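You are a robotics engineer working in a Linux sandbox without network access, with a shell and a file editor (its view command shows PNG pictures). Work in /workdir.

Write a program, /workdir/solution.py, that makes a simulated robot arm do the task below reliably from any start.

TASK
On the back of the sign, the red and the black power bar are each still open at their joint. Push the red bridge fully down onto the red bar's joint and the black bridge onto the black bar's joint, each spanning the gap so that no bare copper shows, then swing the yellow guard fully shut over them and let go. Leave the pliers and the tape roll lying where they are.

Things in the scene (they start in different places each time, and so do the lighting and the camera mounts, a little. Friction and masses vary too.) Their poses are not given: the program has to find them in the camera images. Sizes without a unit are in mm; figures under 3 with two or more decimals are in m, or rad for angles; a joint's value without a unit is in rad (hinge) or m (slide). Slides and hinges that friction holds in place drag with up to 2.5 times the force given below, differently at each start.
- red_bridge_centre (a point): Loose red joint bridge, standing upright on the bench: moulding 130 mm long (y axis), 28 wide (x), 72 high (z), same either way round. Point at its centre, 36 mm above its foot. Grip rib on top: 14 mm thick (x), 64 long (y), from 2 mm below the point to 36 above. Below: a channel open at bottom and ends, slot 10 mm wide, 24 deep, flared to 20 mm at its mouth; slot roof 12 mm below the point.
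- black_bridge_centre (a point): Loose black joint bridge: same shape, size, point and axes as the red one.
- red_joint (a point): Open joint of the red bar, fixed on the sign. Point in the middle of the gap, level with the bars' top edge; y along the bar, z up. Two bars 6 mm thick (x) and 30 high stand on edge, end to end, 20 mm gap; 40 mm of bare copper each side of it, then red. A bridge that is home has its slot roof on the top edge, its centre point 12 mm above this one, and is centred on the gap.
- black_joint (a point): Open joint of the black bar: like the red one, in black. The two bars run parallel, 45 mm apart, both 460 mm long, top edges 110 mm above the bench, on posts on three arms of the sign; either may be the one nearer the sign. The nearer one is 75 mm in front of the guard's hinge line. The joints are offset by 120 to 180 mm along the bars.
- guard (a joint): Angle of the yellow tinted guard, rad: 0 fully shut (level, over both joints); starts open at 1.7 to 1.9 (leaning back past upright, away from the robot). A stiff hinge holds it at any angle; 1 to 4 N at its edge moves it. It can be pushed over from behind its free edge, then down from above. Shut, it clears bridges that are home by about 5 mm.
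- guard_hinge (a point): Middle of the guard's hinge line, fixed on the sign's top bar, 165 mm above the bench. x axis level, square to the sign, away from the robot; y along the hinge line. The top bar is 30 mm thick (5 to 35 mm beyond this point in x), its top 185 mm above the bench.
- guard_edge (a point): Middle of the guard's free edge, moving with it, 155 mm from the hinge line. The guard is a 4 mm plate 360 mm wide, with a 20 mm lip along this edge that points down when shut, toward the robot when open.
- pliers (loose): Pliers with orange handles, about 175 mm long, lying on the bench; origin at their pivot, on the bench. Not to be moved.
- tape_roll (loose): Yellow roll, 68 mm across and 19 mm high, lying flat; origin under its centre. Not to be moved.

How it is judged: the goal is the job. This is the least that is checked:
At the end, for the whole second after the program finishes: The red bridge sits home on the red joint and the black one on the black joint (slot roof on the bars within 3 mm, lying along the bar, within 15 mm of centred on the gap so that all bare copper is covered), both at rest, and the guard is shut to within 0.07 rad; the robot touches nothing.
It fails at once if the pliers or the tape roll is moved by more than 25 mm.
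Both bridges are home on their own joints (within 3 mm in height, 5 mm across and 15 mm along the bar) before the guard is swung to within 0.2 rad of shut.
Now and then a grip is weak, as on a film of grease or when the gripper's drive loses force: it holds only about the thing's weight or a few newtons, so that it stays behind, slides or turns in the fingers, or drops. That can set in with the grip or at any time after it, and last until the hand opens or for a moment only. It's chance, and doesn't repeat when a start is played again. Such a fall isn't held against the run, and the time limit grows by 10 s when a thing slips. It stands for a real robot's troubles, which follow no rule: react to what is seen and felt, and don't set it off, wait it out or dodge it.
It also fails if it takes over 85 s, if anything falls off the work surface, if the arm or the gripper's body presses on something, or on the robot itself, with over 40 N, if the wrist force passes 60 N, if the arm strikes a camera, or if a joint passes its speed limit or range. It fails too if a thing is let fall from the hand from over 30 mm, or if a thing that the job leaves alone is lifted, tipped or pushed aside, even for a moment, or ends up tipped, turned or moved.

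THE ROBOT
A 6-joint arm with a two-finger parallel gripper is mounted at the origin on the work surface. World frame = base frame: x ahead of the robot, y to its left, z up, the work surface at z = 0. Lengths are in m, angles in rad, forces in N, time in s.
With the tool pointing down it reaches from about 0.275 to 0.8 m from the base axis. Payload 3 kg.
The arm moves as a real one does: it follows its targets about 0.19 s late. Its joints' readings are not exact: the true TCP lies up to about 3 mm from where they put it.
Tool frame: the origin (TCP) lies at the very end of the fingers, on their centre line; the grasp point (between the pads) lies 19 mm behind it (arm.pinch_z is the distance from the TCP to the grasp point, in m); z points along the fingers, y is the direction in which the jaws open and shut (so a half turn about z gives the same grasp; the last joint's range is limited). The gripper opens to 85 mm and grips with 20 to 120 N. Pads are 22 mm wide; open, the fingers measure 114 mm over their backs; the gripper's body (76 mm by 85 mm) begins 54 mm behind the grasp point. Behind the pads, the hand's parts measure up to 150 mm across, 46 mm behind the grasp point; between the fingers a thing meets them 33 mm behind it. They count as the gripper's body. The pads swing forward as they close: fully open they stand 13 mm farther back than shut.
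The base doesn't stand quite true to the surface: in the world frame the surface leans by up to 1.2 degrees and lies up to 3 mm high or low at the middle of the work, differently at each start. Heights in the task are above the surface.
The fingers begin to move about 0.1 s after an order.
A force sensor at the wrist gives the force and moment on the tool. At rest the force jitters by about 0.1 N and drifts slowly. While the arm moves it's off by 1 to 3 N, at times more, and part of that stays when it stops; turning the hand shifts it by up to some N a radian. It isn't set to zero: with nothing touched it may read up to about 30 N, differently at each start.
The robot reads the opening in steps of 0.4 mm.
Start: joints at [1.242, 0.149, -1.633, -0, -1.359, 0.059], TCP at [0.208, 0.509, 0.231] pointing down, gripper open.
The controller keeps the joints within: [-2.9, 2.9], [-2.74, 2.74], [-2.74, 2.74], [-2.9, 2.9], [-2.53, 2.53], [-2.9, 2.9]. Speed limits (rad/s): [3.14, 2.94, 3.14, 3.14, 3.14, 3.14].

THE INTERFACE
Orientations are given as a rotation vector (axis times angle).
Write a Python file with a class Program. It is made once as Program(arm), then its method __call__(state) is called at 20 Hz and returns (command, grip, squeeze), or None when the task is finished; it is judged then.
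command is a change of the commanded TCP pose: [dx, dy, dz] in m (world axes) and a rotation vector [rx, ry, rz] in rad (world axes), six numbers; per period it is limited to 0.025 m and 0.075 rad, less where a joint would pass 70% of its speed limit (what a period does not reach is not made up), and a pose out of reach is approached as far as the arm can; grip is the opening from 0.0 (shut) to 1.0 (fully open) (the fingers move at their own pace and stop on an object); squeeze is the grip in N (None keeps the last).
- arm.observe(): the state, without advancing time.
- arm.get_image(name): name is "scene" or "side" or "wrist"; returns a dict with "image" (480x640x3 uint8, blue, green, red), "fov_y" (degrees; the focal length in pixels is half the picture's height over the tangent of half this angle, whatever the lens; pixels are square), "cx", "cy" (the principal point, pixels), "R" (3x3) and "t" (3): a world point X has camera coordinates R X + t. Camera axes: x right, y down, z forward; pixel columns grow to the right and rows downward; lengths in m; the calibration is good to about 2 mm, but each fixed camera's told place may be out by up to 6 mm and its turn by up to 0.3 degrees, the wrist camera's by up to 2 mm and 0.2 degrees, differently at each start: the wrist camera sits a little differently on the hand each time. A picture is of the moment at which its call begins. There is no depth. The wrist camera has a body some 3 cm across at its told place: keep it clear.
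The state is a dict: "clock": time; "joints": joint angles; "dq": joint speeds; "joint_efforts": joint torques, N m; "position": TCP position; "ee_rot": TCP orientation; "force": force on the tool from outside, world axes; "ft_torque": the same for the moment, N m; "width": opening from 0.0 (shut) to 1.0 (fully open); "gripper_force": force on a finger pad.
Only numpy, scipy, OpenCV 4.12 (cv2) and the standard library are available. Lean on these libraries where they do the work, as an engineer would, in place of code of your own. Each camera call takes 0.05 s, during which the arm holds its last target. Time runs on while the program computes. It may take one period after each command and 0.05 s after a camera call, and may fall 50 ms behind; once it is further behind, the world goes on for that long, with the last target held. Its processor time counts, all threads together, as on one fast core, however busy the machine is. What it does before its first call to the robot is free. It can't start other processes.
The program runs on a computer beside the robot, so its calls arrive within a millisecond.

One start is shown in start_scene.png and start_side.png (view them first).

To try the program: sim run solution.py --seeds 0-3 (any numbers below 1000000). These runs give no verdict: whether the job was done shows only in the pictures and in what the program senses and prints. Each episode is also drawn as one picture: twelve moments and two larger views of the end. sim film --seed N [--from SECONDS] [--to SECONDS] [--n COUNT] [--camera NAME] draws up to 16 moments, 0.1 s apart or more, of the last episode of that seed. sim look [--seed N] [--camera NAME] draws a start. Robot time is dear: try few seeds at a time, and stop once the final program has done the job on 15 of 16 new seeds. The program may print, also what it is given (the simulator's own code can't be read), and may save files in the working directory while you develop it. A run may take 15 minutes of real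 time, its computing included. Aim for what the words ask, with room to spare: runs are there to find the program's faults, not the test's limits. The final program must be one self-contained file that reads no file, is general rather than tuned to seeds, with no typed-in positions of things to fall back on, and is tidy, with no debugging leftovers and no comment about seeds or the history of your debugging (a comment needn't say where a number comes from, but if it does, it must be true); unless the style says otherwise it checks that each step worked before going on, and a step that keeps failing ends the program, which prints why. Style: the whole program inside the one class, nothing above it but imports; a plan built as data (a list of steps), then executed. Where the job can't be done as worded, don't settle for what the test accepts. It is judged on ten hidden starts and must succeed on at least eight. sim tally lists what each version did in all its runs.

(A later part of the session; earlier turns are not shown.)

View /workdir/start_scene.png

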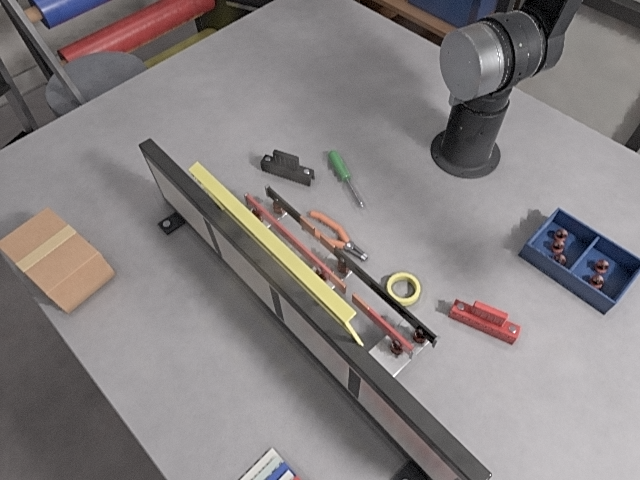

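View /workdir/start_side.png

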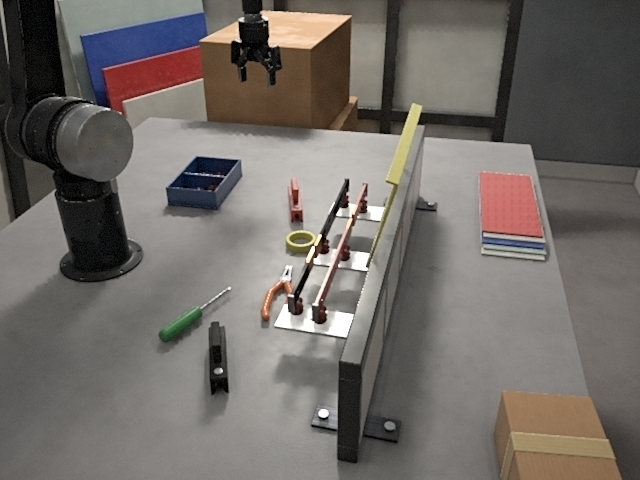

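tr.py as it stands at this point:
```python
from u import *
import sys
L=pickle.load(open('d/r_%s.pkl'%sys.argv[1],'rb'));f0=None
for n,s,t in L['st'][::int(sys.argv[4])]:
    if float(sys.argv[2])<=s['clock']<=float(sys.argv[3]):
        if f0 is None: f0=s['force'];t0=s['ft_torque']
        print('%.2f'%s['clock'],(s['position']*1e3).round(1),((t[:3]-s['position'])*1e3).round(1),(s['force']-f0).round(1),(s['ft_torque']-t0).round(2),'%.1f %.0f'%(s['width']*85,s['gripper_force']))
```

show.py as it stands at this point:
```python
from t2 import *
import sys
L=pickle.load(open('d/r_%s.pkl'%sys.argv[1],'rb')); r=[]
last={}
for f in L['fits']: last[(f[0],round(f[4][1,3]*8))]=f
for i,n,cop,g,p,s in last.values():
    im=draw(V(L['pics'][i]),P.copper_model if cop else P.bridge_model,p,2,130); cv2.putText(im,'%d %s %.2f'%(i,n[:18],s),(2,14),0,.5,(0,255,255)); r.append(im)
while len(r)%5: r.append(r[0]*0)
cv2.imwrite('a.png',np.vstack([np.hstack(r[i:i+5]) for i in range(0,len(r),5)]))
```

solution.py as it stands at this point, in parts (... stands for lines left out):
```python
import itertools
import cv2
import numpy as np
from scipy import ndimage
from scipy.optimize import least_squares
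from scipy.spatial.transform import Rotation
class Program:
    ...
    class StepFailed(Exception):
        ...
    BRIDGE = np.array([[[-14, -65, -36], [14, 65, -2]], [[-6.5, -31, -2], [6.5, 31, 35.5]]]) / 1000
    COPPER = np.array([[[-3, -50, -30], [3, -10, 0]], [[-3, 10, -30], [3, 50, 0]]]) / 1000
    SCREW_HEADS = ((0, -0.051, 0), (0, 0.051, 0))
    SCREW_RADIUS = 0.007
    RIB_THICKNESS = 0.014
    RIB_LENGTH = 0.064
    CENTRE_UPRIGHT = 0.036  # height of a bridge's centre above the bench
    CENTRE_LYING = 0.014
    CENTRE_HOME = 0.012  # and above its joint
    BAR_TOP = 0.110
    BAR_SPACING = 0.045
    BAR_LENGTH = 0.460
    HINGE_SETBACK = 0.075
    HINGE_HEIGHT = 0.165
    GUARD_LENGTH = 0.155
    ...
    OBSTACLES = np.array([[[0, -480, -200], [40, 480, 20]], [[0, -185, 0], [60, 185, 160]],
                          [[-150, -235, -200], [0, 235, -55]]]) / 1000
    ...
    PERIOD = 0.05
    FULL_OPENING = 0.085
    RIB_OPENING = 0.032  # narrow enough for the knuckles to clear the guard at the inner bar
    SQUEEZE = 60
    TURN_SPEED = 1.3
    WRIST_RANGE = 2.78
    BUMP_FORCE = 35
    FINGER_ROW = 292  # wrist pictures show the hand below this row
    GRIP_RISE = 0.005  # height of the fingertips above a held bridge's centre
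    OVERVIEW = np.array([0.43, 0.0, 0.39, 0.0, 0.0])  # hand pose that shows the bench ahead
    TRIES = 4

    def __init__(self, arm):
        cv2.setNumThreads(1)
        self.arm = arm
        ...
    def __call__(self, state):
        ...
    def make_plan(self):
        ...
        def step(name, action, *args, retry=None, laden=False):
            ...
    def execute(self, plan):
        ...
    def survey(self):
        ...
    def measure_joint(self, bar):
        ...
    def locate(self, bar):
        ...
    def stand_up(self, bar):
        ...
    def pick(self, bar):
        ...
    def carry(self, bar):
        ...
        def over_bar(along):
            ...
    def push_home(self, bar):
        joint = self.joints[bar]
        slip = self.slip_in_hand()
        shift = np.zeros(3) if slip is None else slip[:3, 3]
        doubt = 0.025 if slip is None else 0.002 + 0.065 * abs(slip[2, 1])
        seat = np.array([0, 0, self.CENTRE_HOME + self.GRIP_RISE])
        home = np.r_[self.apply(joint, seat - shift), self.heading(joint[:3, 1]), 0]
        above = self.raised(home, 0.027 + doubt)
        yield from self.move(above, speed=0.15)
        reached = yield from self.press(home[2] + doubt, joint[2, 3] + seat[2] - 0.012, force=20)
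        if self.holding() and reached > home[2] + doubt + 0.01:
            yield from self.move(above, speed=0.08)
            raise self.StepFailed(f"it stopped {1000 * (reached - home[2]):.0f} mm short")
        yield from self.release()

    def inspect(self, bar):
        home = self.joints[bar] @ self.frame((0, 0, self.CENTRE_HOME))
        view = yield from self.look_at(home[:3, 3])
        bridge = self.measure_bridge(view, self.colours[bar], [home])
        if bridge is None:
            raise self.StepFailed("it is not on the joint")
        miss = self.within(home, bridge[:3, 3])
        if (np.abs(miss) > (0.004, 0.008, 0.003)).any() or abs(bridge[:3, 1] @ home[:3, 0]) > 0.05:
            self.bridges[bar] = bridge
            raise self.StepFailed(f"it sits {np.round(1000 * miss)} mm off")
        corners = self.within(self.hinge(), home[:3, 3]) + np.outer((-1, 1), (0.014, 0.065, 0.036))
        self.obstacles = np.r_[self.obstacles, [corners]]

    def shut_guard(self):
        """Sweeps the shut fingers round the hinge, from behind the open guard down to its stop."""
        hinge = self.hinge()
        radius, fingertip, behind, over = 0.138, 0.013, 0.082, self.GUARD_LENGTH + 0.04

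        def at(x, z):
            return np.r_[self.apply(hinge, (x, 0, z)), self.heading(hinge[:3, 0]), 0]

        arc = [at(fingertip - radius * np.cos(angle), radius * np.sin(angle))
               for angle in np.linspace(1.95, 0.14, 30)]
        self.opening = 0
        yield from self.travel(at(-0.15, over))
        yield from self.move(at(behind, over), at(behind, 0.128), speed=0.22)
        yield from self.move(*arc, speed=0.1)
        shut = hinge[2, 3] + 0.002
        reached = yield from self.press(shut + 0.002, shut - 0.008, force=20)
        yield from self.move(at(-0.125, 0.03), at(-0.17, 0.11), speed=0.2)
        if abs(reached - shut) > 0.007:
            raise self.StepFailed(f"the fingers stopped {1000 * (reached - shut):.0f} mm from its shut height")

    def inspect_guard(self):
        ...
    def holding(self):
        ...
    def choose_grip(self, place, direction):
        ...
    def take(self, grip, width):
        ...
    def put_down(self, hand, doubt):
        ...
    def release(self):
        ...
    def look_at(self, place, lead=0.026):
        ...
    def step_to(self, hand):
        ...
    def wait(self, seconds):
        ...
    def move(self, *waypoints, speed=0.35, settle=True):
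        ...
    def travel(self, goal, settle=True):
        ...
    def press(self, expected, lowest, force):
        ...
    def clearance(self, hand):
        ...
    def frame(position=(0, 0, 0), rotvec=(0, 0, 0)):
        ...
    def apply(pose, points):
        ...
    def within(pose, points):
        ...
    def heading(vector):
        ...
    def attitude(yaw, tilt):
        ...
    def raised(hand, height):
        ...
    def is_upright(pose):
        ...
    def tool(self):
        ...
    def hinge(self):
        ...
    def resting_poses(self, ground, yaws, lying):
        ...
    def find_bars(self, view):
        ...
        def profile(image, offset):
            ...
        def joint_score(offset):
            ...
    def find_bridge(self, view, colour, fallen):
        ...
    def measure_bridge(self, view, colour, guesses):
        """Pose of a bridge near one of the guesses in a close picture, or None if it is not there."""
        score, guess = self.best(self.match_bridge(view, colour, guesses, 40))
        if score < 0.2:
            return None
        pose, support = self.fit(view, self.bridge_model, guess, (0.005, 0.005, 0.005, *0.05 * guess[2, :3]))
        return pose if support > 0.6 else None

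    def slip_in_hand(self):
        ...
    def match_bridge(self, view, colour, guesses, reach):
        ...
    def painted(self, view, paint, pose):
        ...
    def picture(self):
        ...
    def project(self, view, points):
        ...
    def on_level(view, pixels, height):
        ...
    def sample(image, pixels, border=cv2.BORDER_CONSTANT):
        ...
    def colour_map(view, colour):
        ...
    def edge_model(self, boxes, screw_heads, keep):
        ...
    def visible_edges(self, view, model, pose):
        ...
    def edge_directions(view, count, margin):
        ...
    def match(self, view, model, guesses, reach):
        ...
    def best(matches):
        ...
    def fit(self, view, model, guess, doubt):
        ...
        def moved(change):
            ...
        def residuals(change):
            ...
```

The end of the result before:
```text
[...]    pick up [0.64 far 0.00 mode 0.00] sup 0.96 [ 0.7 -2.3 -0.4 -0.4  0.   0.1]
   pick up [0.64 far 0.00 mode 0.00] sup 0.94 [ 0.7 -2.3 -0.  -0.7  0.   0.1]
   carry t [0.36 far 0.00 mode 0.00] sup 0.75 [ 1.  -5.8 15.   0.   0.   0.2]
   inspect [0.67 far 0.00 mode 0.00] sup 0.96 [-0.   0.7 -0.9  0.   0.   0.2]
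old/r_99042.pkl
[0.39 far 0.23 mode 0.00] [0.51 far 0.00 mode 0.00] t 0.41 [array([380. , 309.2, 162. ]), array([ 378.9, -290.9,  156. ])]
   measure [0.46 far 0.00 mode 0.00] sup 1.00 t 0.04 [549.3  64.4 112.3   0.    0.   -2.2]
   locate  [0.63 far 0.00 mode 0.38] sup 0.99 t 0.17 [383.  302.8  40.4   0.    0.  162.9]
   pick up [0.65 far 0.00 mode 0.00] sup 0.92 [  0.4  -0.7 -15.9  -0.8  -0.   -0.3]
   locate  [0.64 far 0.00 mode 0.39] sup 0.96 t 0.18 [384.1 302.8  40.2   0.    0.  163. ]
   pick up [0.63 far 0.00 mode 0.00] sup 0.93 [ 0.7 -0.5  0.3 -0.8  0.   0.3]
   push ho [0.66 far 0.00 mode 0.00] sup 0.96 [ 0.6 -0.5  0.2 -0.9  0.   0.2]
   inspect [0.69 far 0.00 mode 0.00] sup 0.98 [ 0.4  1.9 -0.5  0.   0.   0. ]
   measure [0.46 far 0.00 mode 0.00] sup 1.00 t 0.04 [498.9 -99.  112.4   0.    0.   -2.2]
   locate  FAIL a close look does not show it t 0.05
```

```bash
cd /workdir; python3 - <<'E'
s=open('solution.py').read()
s=s.replace("        if score < 0.2:\n            return None","        if score < 0.33:\n            return None")
s=s.replace("""        if (np.abs(miss) > (0.004, 0.008, 0.003)).any() or abs(bridge[:3, 1] @ home[:3, 0]) > 0.05:""","""        askew = abs(bridge[:3, 1] @ home[:3, 0]) > 0.05
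        if askew or abs(miss[0]) > 0.004 or abs(miss[1]) > 0.008 or not -0.006 < miss[2] < 0.003:""")
open('solution.py','w').write(s)
E
sed -i 's/^VERB=1/VERB=0/' dev.py; cat solution.py dev.py > run.py; sim run run.py --seeds 2,6,7,8
```

```text
seed 2: stopped at 0.00 s: the program stopped with an error, or used up its computing time (0.0 s)
  peaks (forces smoothed over 0.04 s; joint_speed as a share of its limit): {'wrist_N': 0.0, 'joint_speed': 0.0}
  printed:
    Traceback (most recent call last):
      File "/workdir/run.py", line 743
        print('    press %.1f: %+.1f mm'%(s.state['clock'],(s.state['position'][2]-floor)*1e3))); return r
                                                                                               ^
    SyntaxError: unmatched ')'
seed 6: stopped at 0.00 s: the program stopped with an error, or used up its computing time (0.0 s)
  peaks (forces smoothed over 0.04 s; joint_speed as a share of its limit): {'wrist_N': 0.0, 'joint_speed': 0.0}
  printed:
    Traceback (most recent call last):
      File "/workdir/run.py", line 743
        print('    press %.1f: %+.1f mm'%(s.state['clock'],(s.state['position'][2]-floor)*1e3))); return r
                                                                                               ^
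    SyntaxError: unmatched ')'
seed 7: stopped at 0.00 s: the program stopped with an error, or used up its computing time (0.0 s)
  peaks (forces smoothed over 0.04 s; joint_speed as a share of its limit): {'wrist_N': 0.0, 'joint_speed': 0.0}
  printed:
    Traceback (most recent call last):
      File "/workdir/run.py", line 743
        print('    press %.1f: %+.1f mm'%(s.state['clock'],(s.state['position'][2]-floor)*1e3))); return r
                                                                                               ^
    SyntaxError: unmatched ')'
seed 8: stopped at 0.00 s: the program stopped with an error, or used up its computing time (0.0 s)
  peaks (forces smoothed over 0.04 s; joint_speed as a share of its limit): {'wrist_N': 0.0, 'joint_speed': 0.0}
  printed:
    Traceback (most recent call last):
      File "/workdir/run.py", line 743
        print('    press %.1f: %+.1f mm'%(s.state['clock'],(s.state['position'][2]-floor)*1e3))); return r
                                                                                               ^
    SyntaxError: unmatched ')'
4 run
```

```bash
cd /workdir; sed -i 's/1e3))); return r/1e3)); return r/' dev.py; cat solution.py dev.py > run.py; python3 -m py_compile run.py && sim run run.py --seeds 2,6,7,8
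```

```text
seed 2: ran (39.93 s, 0.42 s of it while the program computed)
  peaks (forces smoothed over 0.04 s; joint_speed as a share of its limit): {'wrist_N': 28.31, 'joint_speed': 0.49}
  printed:
    id 20971
        hand 9.0 [ 0.5 -0.5  0.3 -0.4] F 59
        hand 11.1 [ 0.4 -1.  -0.1 -0.7] F 59
        press 13.8: -3.3 mm
        HOME black [ 1.4  1.5 -0.2  0.   0.  -0. ]
        hand 21.7 [ 0.5 -1.  -0.9  0.1] F 58
        hand 24.0 [ 0.3 -1.4 -1.3 -0.5] F 58
        press 26.7: -3.0 mm
        HOME red [ 1.6  1.4 -0.2  0.   0.   0. ]
        press 37.2: +0.3 mm
    Done: both bridges are home and the guard is shut.
seed 6: ran (40.07 s, 0.42 s of it while the program computed)
  peaks (forces smoothed over 0.04 s; joint_speed as a share of its limit): {'wrist_N': 21.98, 'joint_speed': 0.49}
  printed:
    id 99042
        hand 9.3 [ 0.7 -0.9  0.3 -0.8] F 58
        hand 11.6 [ 0.7 -0.9  0.3 -0.9] F 58
        press 14.2: -3.0 mm
        HOME red [ 0.6  1.1 -0.9  0.   0.   0.2]
        hand 21.9 [ 0.7 -1.  -0.3 -1.1] F 60
        hand 24.0 [ 0.6 -1.  -0.1 -1.2] F 60
        press 26.5: -2.6 mm
        HOME black [1.1 0.8 0.4 0.  0.  0.2]
        press 37.4: -1.9 mm
    Done: both bridges are home and the guard is shut.
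seed 7: ran (39.92 s, 0.52 s of it while the program computed)
  peaks (forces smoothed over 0.04 s; joint_speed as a share of its limit): {'wrist_N': 30.38, 'joint_speed': 0.46}
  printed:
    id 24810
        hand 9.0 [-0.4 -0.7  0.7  0. ] F 59
        hand 11.2 [-0.4 -1.2  0.2 -0.3] F 59
        press 13.9: -3.2 mm
        HOME black [ 1.1  1.6 -0.7  0.   0.   0.1]
        hand 21.5 [-0.5 -1.2  0.  -0.2] F 59
        hand 23.8 [-0.6 -1.5 -0.9 -0.1] F 59
        press 26.5: -3.3 mm
        HOME red [ 1.   1.7 -0.6  0.   0.   0.1]
        press 37.2: -1.0 mm
    Done: both bridges are home and the guard is shut.
seed 8: ran (40.38 s, 0.47 s of it while the program computed)
  peaks (forces smoothed over 0.04 s; joint_speed as a share of its limit): {'wrist_N': 33.42, 'joint_speed': 0.48}
  printed:
    id 90303
        hand 9.1 [-0.4  0.8  2.9 -0.7] F 59
        hand 11.3 [-0.5  0.6  3.  -1.2] F 59
        press 14.1: -3.5 mm
        HOME red [ 1.5  1.1 -0.9  0.   0.   0.1]
        hand 22.0 [-0.5 -0.5  0.1 -1.1] F 60
        hand 24.2 [-0.4 -0.9 -0.1 -1.6] F 60
        press 26.9: -3.7 mm
        HOME black [1.2 0.8 0.1 0.  0.  0. ]
        press 37.7: -1.0 mm
    Done: both bridges are home and the guard is shut.
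seed 2 drawn, picture: /workdir/pics/film_22_2.png
seed 6 drawn, picture: /workdir/pics/film_22_6.png
seed 7 drawn, picture: /workdir/pics/film_22_7.png
seed 8 drawn, picture: /workdir/pics/film_22_8.png
4 run
```

```bash
cd /workdir; python3 tr.py 90303 7.2 9 2; python3 tr.py 90303 13.4 15.5 2;python3 tr.py 90303 36.8 38.3 2; sed -i 's/P.copper_model if cop else P.bridge_model/P.copper_model if cop else P.bridge_model/' show.py; python3 show.py 90303
```

View /workdir/pics/film_22_8.png

```text
7.22 [385.3 278.8  83.9] [ -3.2  -2.7 -31.1] [0. 0. 0.] [0. 0. 0.] 32.0 0
7.33 [383.8 277.6  70.3] [ -1.7  -1.4 -27.5] [ 2.2 -1.1 -1.6] [-0.02  0.02  0.  ] 32.0 0
7.42 [383.  276.9  57.6] [ -0.9  -0.7 -20. ] [-0.3 -0.8 -0. ] [-0.01  0.02 -0.  ] 32.0 0
7.53 [382.5 276.5  47.1] [ -0.4  -0.3 -10.3] [ 1.4 -0.9  1.6] [-0.01  0.01  0.  ] 32.0 0
7.62 [382.2 276.2  40.6] [-0.1 -0.  -3.8] [ 1.  -0.6 -0.5] [-0.01  0.01 -0.  ] 32.0 0
7.72 [382.2 276.2  38.2] [-0.1 -0.  -1.4] [ 0.3 -0.4  0.1] [-0.01  0.01  0.  ] 32.0 0
7.83 [382.4 276.4  37.9] [-0.3 -0.2 -1.1] [ 0.7 -0.4  0.8] [-0.01  0.01 -0.  ] 32.0 0
7.92 [382.5 276.5  37.8] [-0.4 -0.3 -1. ] [ 0.7 -1.   0.7] [-0.01  0.01  0.  ] 32.0 0
8.03 [382.5 276.5  37.7] [-0.4 -0.3 -0.9] [ 0.7 -0.6  0.5] [-0.01  0.01  0.  ] 18.7 0
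8.12 [382.7 276.6  37.8] [-0.6 -0.4 -1. ] [ 1.  -1.  15.4] [-0.09  0.13 -0.  ] 13.3 62
8.22 [382.7 276.6  37.9] [-0.6 -0.4 -1.1] [ 1.1 -1.2 15.6] [-0.11  0.11  0.01] 13.3 62
8.32 [382.7 276.6  37.9] [-0.6 -0.4  1.3] [ 1.1 -1.2 15.4] [-0.11  0.11 -0.  ] 13.3 62
8.43 [382.7 276.6  37.9] [-0.6 -0.4  6.9] [ 1.  -1.  15.5] [-0.11  0.12  0.  ] 13.3 62
8.53 [382.7 276.6  37.8] [-0.6 -0.4 13.3] [ 1.1 -1.1 15.5] [-0.11  0.12 -0.  ] 13.3 62
8.62 [381.3 275.5  38.9] [ 0.8  0.7 15.5] [ 0.3 -0.3 -0.7] [-0.02  0.02  0.01] 13.3 59
8.72 [379.2 273.7  43.4] [ 2.9  2.4 11.4] [ 0.7 -0.2 -1.3] [-0.03  0.03  0.  ] 13.3 59
8.82 [379.1 274.1  48.5] [3.  2.1 6.3] [ 0.4 -0.4 -1.4] [-0.01  0.02  0.01] 13.3 59
8.93 [380.5 275.5  52.3] [1.6 0.7 2.5] [ 1.4 -0.2 -1.6] [-0. -0. -0.] 13.3 59
13.43 [529.2 111.3 126.3] [-0.1 -0.2 -2.6] [0. 0. 0.] [0. 0. 0.] 13.3 59
13.53 [529.2 111.3 125.3] [-0.1 -0.3 -2.6] [ 0.7 -0.8 -0. ] [0.   0.01 0.  ] 13.3 59
13.62 [529.2 111.3 124.4] [-0.1 -0.2 -2.6] [0.4 0.  0.5] [-0.    0.01 -0.  ] 13.3 59
13.72 [529.2 111.3 123.5] [-0.1 -0.3 -2.6] [-0.2  0.1 -0.3] [ 0.  0. -0.] 13.3 59
13.82 [529.3 111.3 123.2] [-0.2 -0.2 -2.9] [-2.2  0.1 13. ] [-0.01  0.51 -0.01] 13.3 61
13.93 [529.3 111.3 123.1] [-0.2 -0.3 -3.3] [-2.9 -0.3 13.4] [-0.09  0.67  0.  ] 13.3 61
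14.03 [529.8 111.4 123.1] [-0.7 -0.4 -3.7] [-3.  -0.4 14.8] [-0.16  0.74 -0.01] 13.3 61
14.12 [529.8 111.4 123.1] [-0.8 -0.4  0. ] [-6.  -0.6 29.3] [-0.16  1.32  0.  ] 13.3 63
14.22 [529.8 111.4 122.6] [-0.7 -0.4  0.5] [ 1.  -0.1  2.5] [ 0.01 -0.04 -0.  ] 19.1 0
14.32 [529.7 111.4 122.5] [-0.6 -0.4  0.6] [0.4 0.3 1.4] [ 0.02  0.01 -0.  ] 31.2 0
14.43 [529.7 111.4 122.5] [-0.6 -0.4  1.6] [ 0.4 -0.1  1.1] [ 0.01  0.   -0.  ] 31.2 0
14.53 [529.7 111.4 122.5] [-0.6 -0.4  6.6] [0.3 0.2 1.1] [ 0.01 -0.   -0.  ] 31.2 0
14.62 [529.  111.2 122.5] [ 0.1 -0.2 15.6] [0.7 0.  0.9] [ 0.01 -0.01  0.  ] 31.2 0
14.72 [525.8 110.4 122.9] [ 3.3  0.7 25.2] [ 0.5  0.1 -0.2] [0.01 0.01 0.  ] 31.2 0
14.82 [525.2 110.2 130. ] [ 3.9  0.8 28.1] [ 0.1  1.  -0.4] [ 0.01  0.01 -0.  ] 31.2 0
14.93 [527.4 110.8 142.5] [ 1.7  0.2 24.6] [ 0.4 -0.6  1.2] [ 0.01 -0.01 -0.  ] 31.2 0
15.03 [528.7 111.1 154.5] [ 0.4 -0.1 17.6] [ 0.6 -1.2  2.5] [0.01 0.   0.  ] 31.2 0
15.12 [529.1 111.3 164.1] [-0.  -0.2  9. ] [0.5 0.4 0.2] [ 0.01  0.01 -0.01] 31.2 0
15.22 [529.3 111.3 170.2] [-0.2 -0.3  2.9] [0.4 0.2 0.7] [ 0.01 -0.    0.  ] 31.2 0
15.32 [529.2 111.3 172.6] [-0.2 -0.3  0.5] [0.4 0.2 0.8] [0.01 0.   0.  ] 31.2 0
15.43 [529.  111.2 173. ] [-0.1 -1.4  2.9] [ 0.1 -0.   0.9] [ 0.01  0.   -0.  ] 31.2 0
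36.83 [484.8  37.  172.9] [ 0.1 -0.4 -3.1] [0. 0. 0.] [0. 0. 0.] -0.0 1
36.92 [484.9  37.  171.7] [ 0.  -0.3 -2.8] [ 0.2 -0.1  0.8] [-0.01  0.    0.01] -0.0 1
37.02 [485.   36.9 170.8] [-0.  -0.3 -2.7] [ 0.3 -0.3  0.8] [-0.02  0.01  0.01] -0.0 1
37.12 [485.   36.9 169.8] [-0.1 -0.3 -2.7] [ 0.2 -0.5  0.6] [-0.02  0.01  0.  ] -0.0 1
37.23 [485.   36.9 168.9] [-0.1 -0.3 -2.6] [-0.1 -0.6  0.5] [-0.02  0.02  0.  ] -0.0 1
37.33 [485.   36.9 167.9] [-0.1 -0.3 -2.6] [ 0.2 -0.4  0.2] [-0.03  0.02  0.01] -0.0 1
37.42 [485.   36.9 167.3] [-0.1 -0.3 -2.6] [-2.2  0.7 10.7] [0.12 0.51 0.01] 0.0 7
37.52 [485.   36.9 167.2] [-0.3 -0.2 -3.2] [-2.8  1.1 13. ] [0.22 0.61 0.02] 0.0 8
37.62 [485.   36.9 167.2] [-0.6 -0.2 -3.5] [-6.3  0.8 17.8] [0.18 1.24 0.01] 0.0 10
37.73 [485.   36.9 167.1] [-0.8 -0.3  2.6] [-7.9  1.1 27.3] [0.22 1.63 0.01] 0.0 15
37.83 [485.   36.9 167.1] [-2.1 -0.4 16.4] [-8.1  1.2 28.8] [0.23 1.62 0.01] 0.0 16
37.92 [484.9  36.9 167.2] [-7.  -0.7 35. ] [ 6.1  2.  10.8] [ 0.42 -1.15  0.02] 0.0 7
38.02 [480.4  36.2 172. ] [-11.3  -0.6  48. ] [ 2.5  0.6 -3.8] [-0.14 -0.52  0.01] 0.0 0
38.12 [475.8  35.8 188.1] [-16.4  -1.   49.3] [ 4.1 -1.  -1.7] [-0.15 -0.55  0.02] 0.0 0
38.23 [469.9  35.7 206.4] [-20.3  -1.5  48.4] [ 3.2 -1.9 -4.4] [-0.15 -0.54  0.01] 0.0 0
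```

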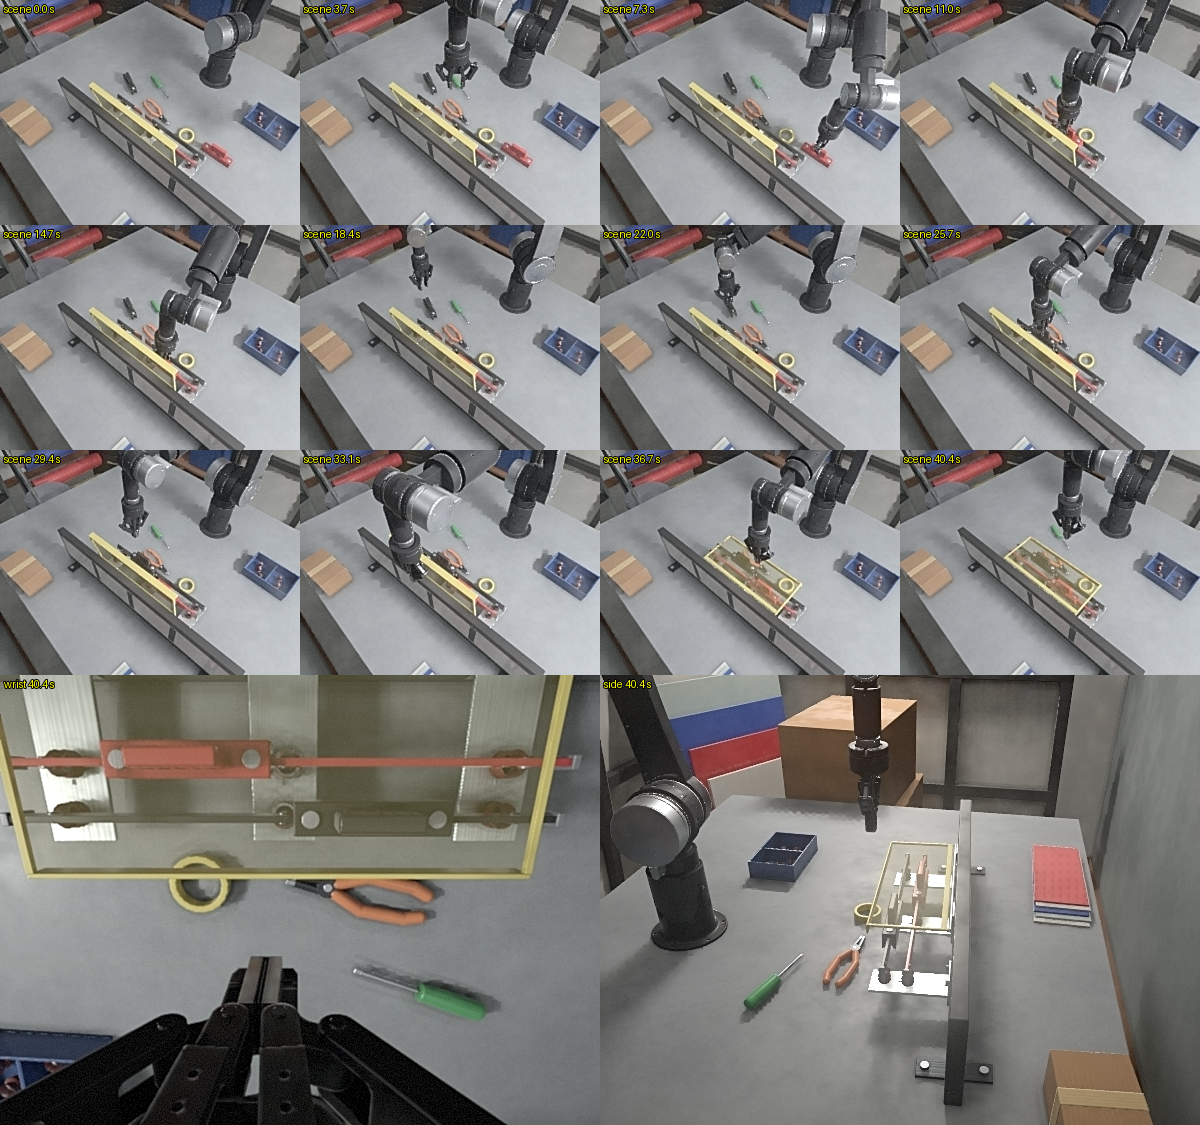

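```bash
cd /workdir; sed -i 's/seat\[2\] - 0.012, force=20/seat[2] - 0.012, force=14/; s/shut - 0.008, force=20/shut - 0.008, force=18/; s/GRIP_RISE = 0.005/GRIP_RISE = 0.006/' solution.py
cat > drop.sh <<'E'
# drop.sh seed delay which
cat solution.py dev.py > run$1.py
cat >> run$1.py <<F
VERB=1
def hook(s,st,r):
    if s.cur=='carry the $3 bridge' and not hasattr(s,'td') and st['clock']-s.t0>$2: s.td=st['clock']; print('DROP',st['position'])
    if hasattr(s,'td') and st['clock']<s.td+.19: return r[0],.22,r[2]
    return r
F
sim run run$1.py --seeds $1
E
bash drop.sh 9 0.55 inner; bash drop.sh 10 0.9 inner
```

```text
seed 9: ran (94.37 s, 1.52 s of it while the program computed)
  peaks (forces smoothed over 0.04 s; joint_speed as a share of its limit): {'wrist_N': 21.56, 'joint_speed': 0.48}
  printed:
    /workdir/run9.py:547: UserWarning: Gimbal lock detected. Setting third angle to zero since it is not possible to uniquely determine all angles.
      pose, support = self.fit(view, self.bridge_model, guess, (0.005, 0.005, 0.005, *0.05 * guess[2, :3]))
    id 30714
    0.1 survey the bench
    2.5 measure the inner joint
        fit [559.4  58.7 108.    0.    0.    3.8] d [ 0.  -0.2  2.   0.   0.  -0.1] 1.00 w 32.0
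    4.6 locate the inner bridge
        fit [390.9 303.9  33.3   0.    0.   11.3] d [-0.3 -0.1 -2.7  0.   0.  -0.7] 0.88 w 32.0
    6.3 have the inner bridge upright
    6.3 pick up the inner bridge
        fit [391.6 302.6  34.5   0.9   0.1  11.4] d [-0.3  0.5 -0.2  0.9 -0.   0. ] 0.86 w 13.7
        hand 9.2 [  1.   -1.6 -16.2   0.9] F 14
        press 13.1: -23.5 mm
    14.5 s: could not pick up the inner bridge: the grip is weak
    14.5 locate the inner bridge
        fit [387.  302.7  33.1   0.    0.   11.4] d [-0.5 -0.3 -0.1  0.   0.   0.1] 0.87 w 32.0
    15.4 have the inner bridge upright
    15.4 pick up the inner bridge
        fit [387.8 301.6  34.5  -1.    0.1  11.7] d [-0.2  0.1  0.  -1.   0.   0.3] 0.90 w 13.7
        hand 18.2 [  1.2  -1.  -16.   -1. ] F 12
        press 21.6: -23.3 mm
    23.0 s: could not pick up the inner bridge: the grip is weak
    23.0 locate the inner bridge
        fit [383.3 302.   33.2   0.    0.   11.3] d [-0.2  0.1  0.1  0.   0.  -0.1] 0.88 w 32.0
    23.9 have the inner bridge upright
    23.9 pick up the inner bridge
        fit [384.  300.9  50.6  -1.    0.1  11.6] d [-0.2 -0.2  0.  -1.   0.   0.3] 0.87 w 13.3
        hand 26.8 [ 1.  -1.2  0.  -1. ] F 59
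    26.8 carry the inner bridge
    DROP [0.402 0.306 0.101]
    27.7 s: could not carry the inner bridge: it fell from the hand
    27.7 locate the inner bridge
        fit [524.7 338.4  10.7   0.2  90.    0. ] d [ 3.3 -0.7 -0.   0.2  0.   0. ] 0.98 w 32.0
    32.1 have the inner bridge upright
        press 43.1: -12.4 mm
        fit [376.7 340.   12.6 -93.9  90.    0. ] d [-0.6 -0.1 -0.3 -0.2  0.   0. ] 0.93 w 32.0
        press 55.4: -2.7 mm
        fit [376.1 339.   32.5   0.    0.   94.8] d [-0.3  0.1 -2.1  0.   0.   0.8] 0.91 w 32.0
    58.6 pick up the inner bridge
        fit [373.5 337.6  50.8  -1.7  -0.  -85.2] d [ 0.2  1.1  0.9  2.4 -0.   0.1] 0.92 w 13.3
        hand 62.5 [ 0.9 -2.2  0.9 -1.6] F 59
    62.5 carry the inner bridge
    65.5 push the inner bridge home
        fit [560.6  58.4 174.1   1.1  -0.    3.4] d [-0.4  0.5  0.8  1.1  0.  -0.5] 0.95 w 13.3
        hand 65.5 [ 0.9 -1.9  0.8  1.1] F 59
        press 68.2: -3.2 mm
    69.5 confirm the inner bridge is home
        fit [561.   59.8 120.    0.    0.    3.7] d [-0.  -0.2 -0.   0.   0.  -0. ] 0.92 w 32.0
        HOME red [ 1.7  1.  -0.   0.   0.  -0. ]
    70.3 measure the outer joint
        fit [ 526.2 -108.2  109.4    0.     0.     3.8] d [ 0.  -0.3 -0.6  0.   0.  -0.1] 1.00 w 32.0
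    71.6 locate the outer bridge
        fit [ 359.8 -268.5   38.5    0.     0.    15.9] d [ 0.3 -0.   2.5  0.   0.   0.4] 1.00 w 32.0
    72.9 have the outer bridge upright
    72.9 pick up the outer bridge
        fit [ 360.5 -267.8   55.4   -2.2    0.1   16.3] d [ 0.3  0.3  3.4 -2.3  0.   0.4] 0.93 w 12.9
        hand 75.9 [ 1.2 -0.2 -0.6 -2.3] F 59
    75.9 carry the outer bridge
    78.3 push the outer bridge home
        fit [ 527.6 -108.7  173.7   -1.1    0.     4. ] d [ 0.3  0.5  3.3 -1.1  0.   0.2] 0.95 w 12.9
        hand 78.3 [ 1.1 -0.  -0.7 -1.1] F 59
        press 80.8: -2.9 mm
    82.2 confirm the outer bridge is home
        fit [ 527.2 -107.5  121.8    0.     0.     3.8] d [-0.1  0.1  0.4  0.   0.   0. ] 0.96 w 32.0
        HOME black [1.  0.6 0.4 0.  0.  0. ]
    83.0 shut the guard
        press 91.7: -0.3 mm
    92.9 confirm the guard stays shut
    Done: both bridges are home and the guard is shut.
seed 9 drawn, picture: /workdir/pics/film_23_9.png
1 run
seed 10: ran (36.86 s, 2.56 s of it while the program computed)
  peaks (forces smoothed over 0.04 s; joint_speed as a share of its limit): {'wrist_N': 7.05, 'joint_speed': 0.57}
  printed:
    /workdir/run10.py:547: UserWarning: Gimbal lock detected. Setting third angle to zero since it is not possible to uniquely determine all angles.
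      pose, support = self.fit(view, self.bridge_model, guess, (0.005, 0.005, 0.005, *0.05 * guess[2, :3]))
    id 32139
    0.1 survey the bench
    2.5 measure the inner joint
        fit [ 560.  -109.4  108.     0.     0.    -5.6] d [ 0.1  0.   2.   0.   0.  -0. ] 1.00 w 32.0
    4.5 locate the inner bridge
        fit [ 350.  -258.8   34.2    0.     0.    19.9] d [ 0.3  0.9  6.2  0.   0.  -0.6] 0.99 w 32.0
    6.0 have the inner bridge upright
    6.0 pick up the inner bridge
        fit [ 348.9 -259.5   52.3   -0.3    0.    20.1] d [ 0.3  0.4  0.6 -0.4  0.   0.1] 0.94 w 13.3
        hand 9.0 [-1.  -1.1  0.6 -0.4] F 58
    9.0 carry the inner bridge
    DROP [ 0.468 -0.296  0.165]
    10.3 s: could not carry the inner bridge: it fell from the hand
    10.3 locate the inner bridge
        fit [ 560.6 -335.5   10.6    3.3   90.     0. ] d [3.4 1.4 0.7 0.8 0.  0. ] 0.93 w 32.0
    14.9 have the inner bridge upright
    14.9 s: could not have the inner bridge upright: the sign leaves the hand no room to grip it
    14.9 locate the inner bridge
        fit [ 560.6 -335.5   10.6    3.2   90.     0. ] d [3.4 1.3 0.9 0.7 0.  0. ] 0.91 w 32.0
    20.2 have the inner bridge upright
    20.2 s: could not have the inner bridge upright: the sign leaves the hand no room to grip it
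    20.2 locate the inner bridge
    25.2 s: could not locate the inner bridge: a close look does not show it
    25.2 locate the inner bridge
        fit [ 559.  -363.4   11.1    3.    90.     0. ] d [-5.1  0.2 -0.2  0.5  0.   0. ] 0.73 w 32.0
    30.0 have the inner bridge upright
    30.0 s: could not have the inner bridge upright: the sign leaves the hand no room to grip it
    30.0 locate the inner bridge
        fit [ 560.7 -335.4   10.4    3.4   90.     0. ] d [3.6 1.2 1.  0.9 0.  0. ] 0.96 w 32.0
    35.4 have the inner bridge upright
    35.4 s: could not have the inner bridge upright: the sign leaves the hand no room to grip it
    Stopping: that step has failed 4 times.
seed 10 drawn, picture: /workdir/pics/film_24_10.png
1 run
```

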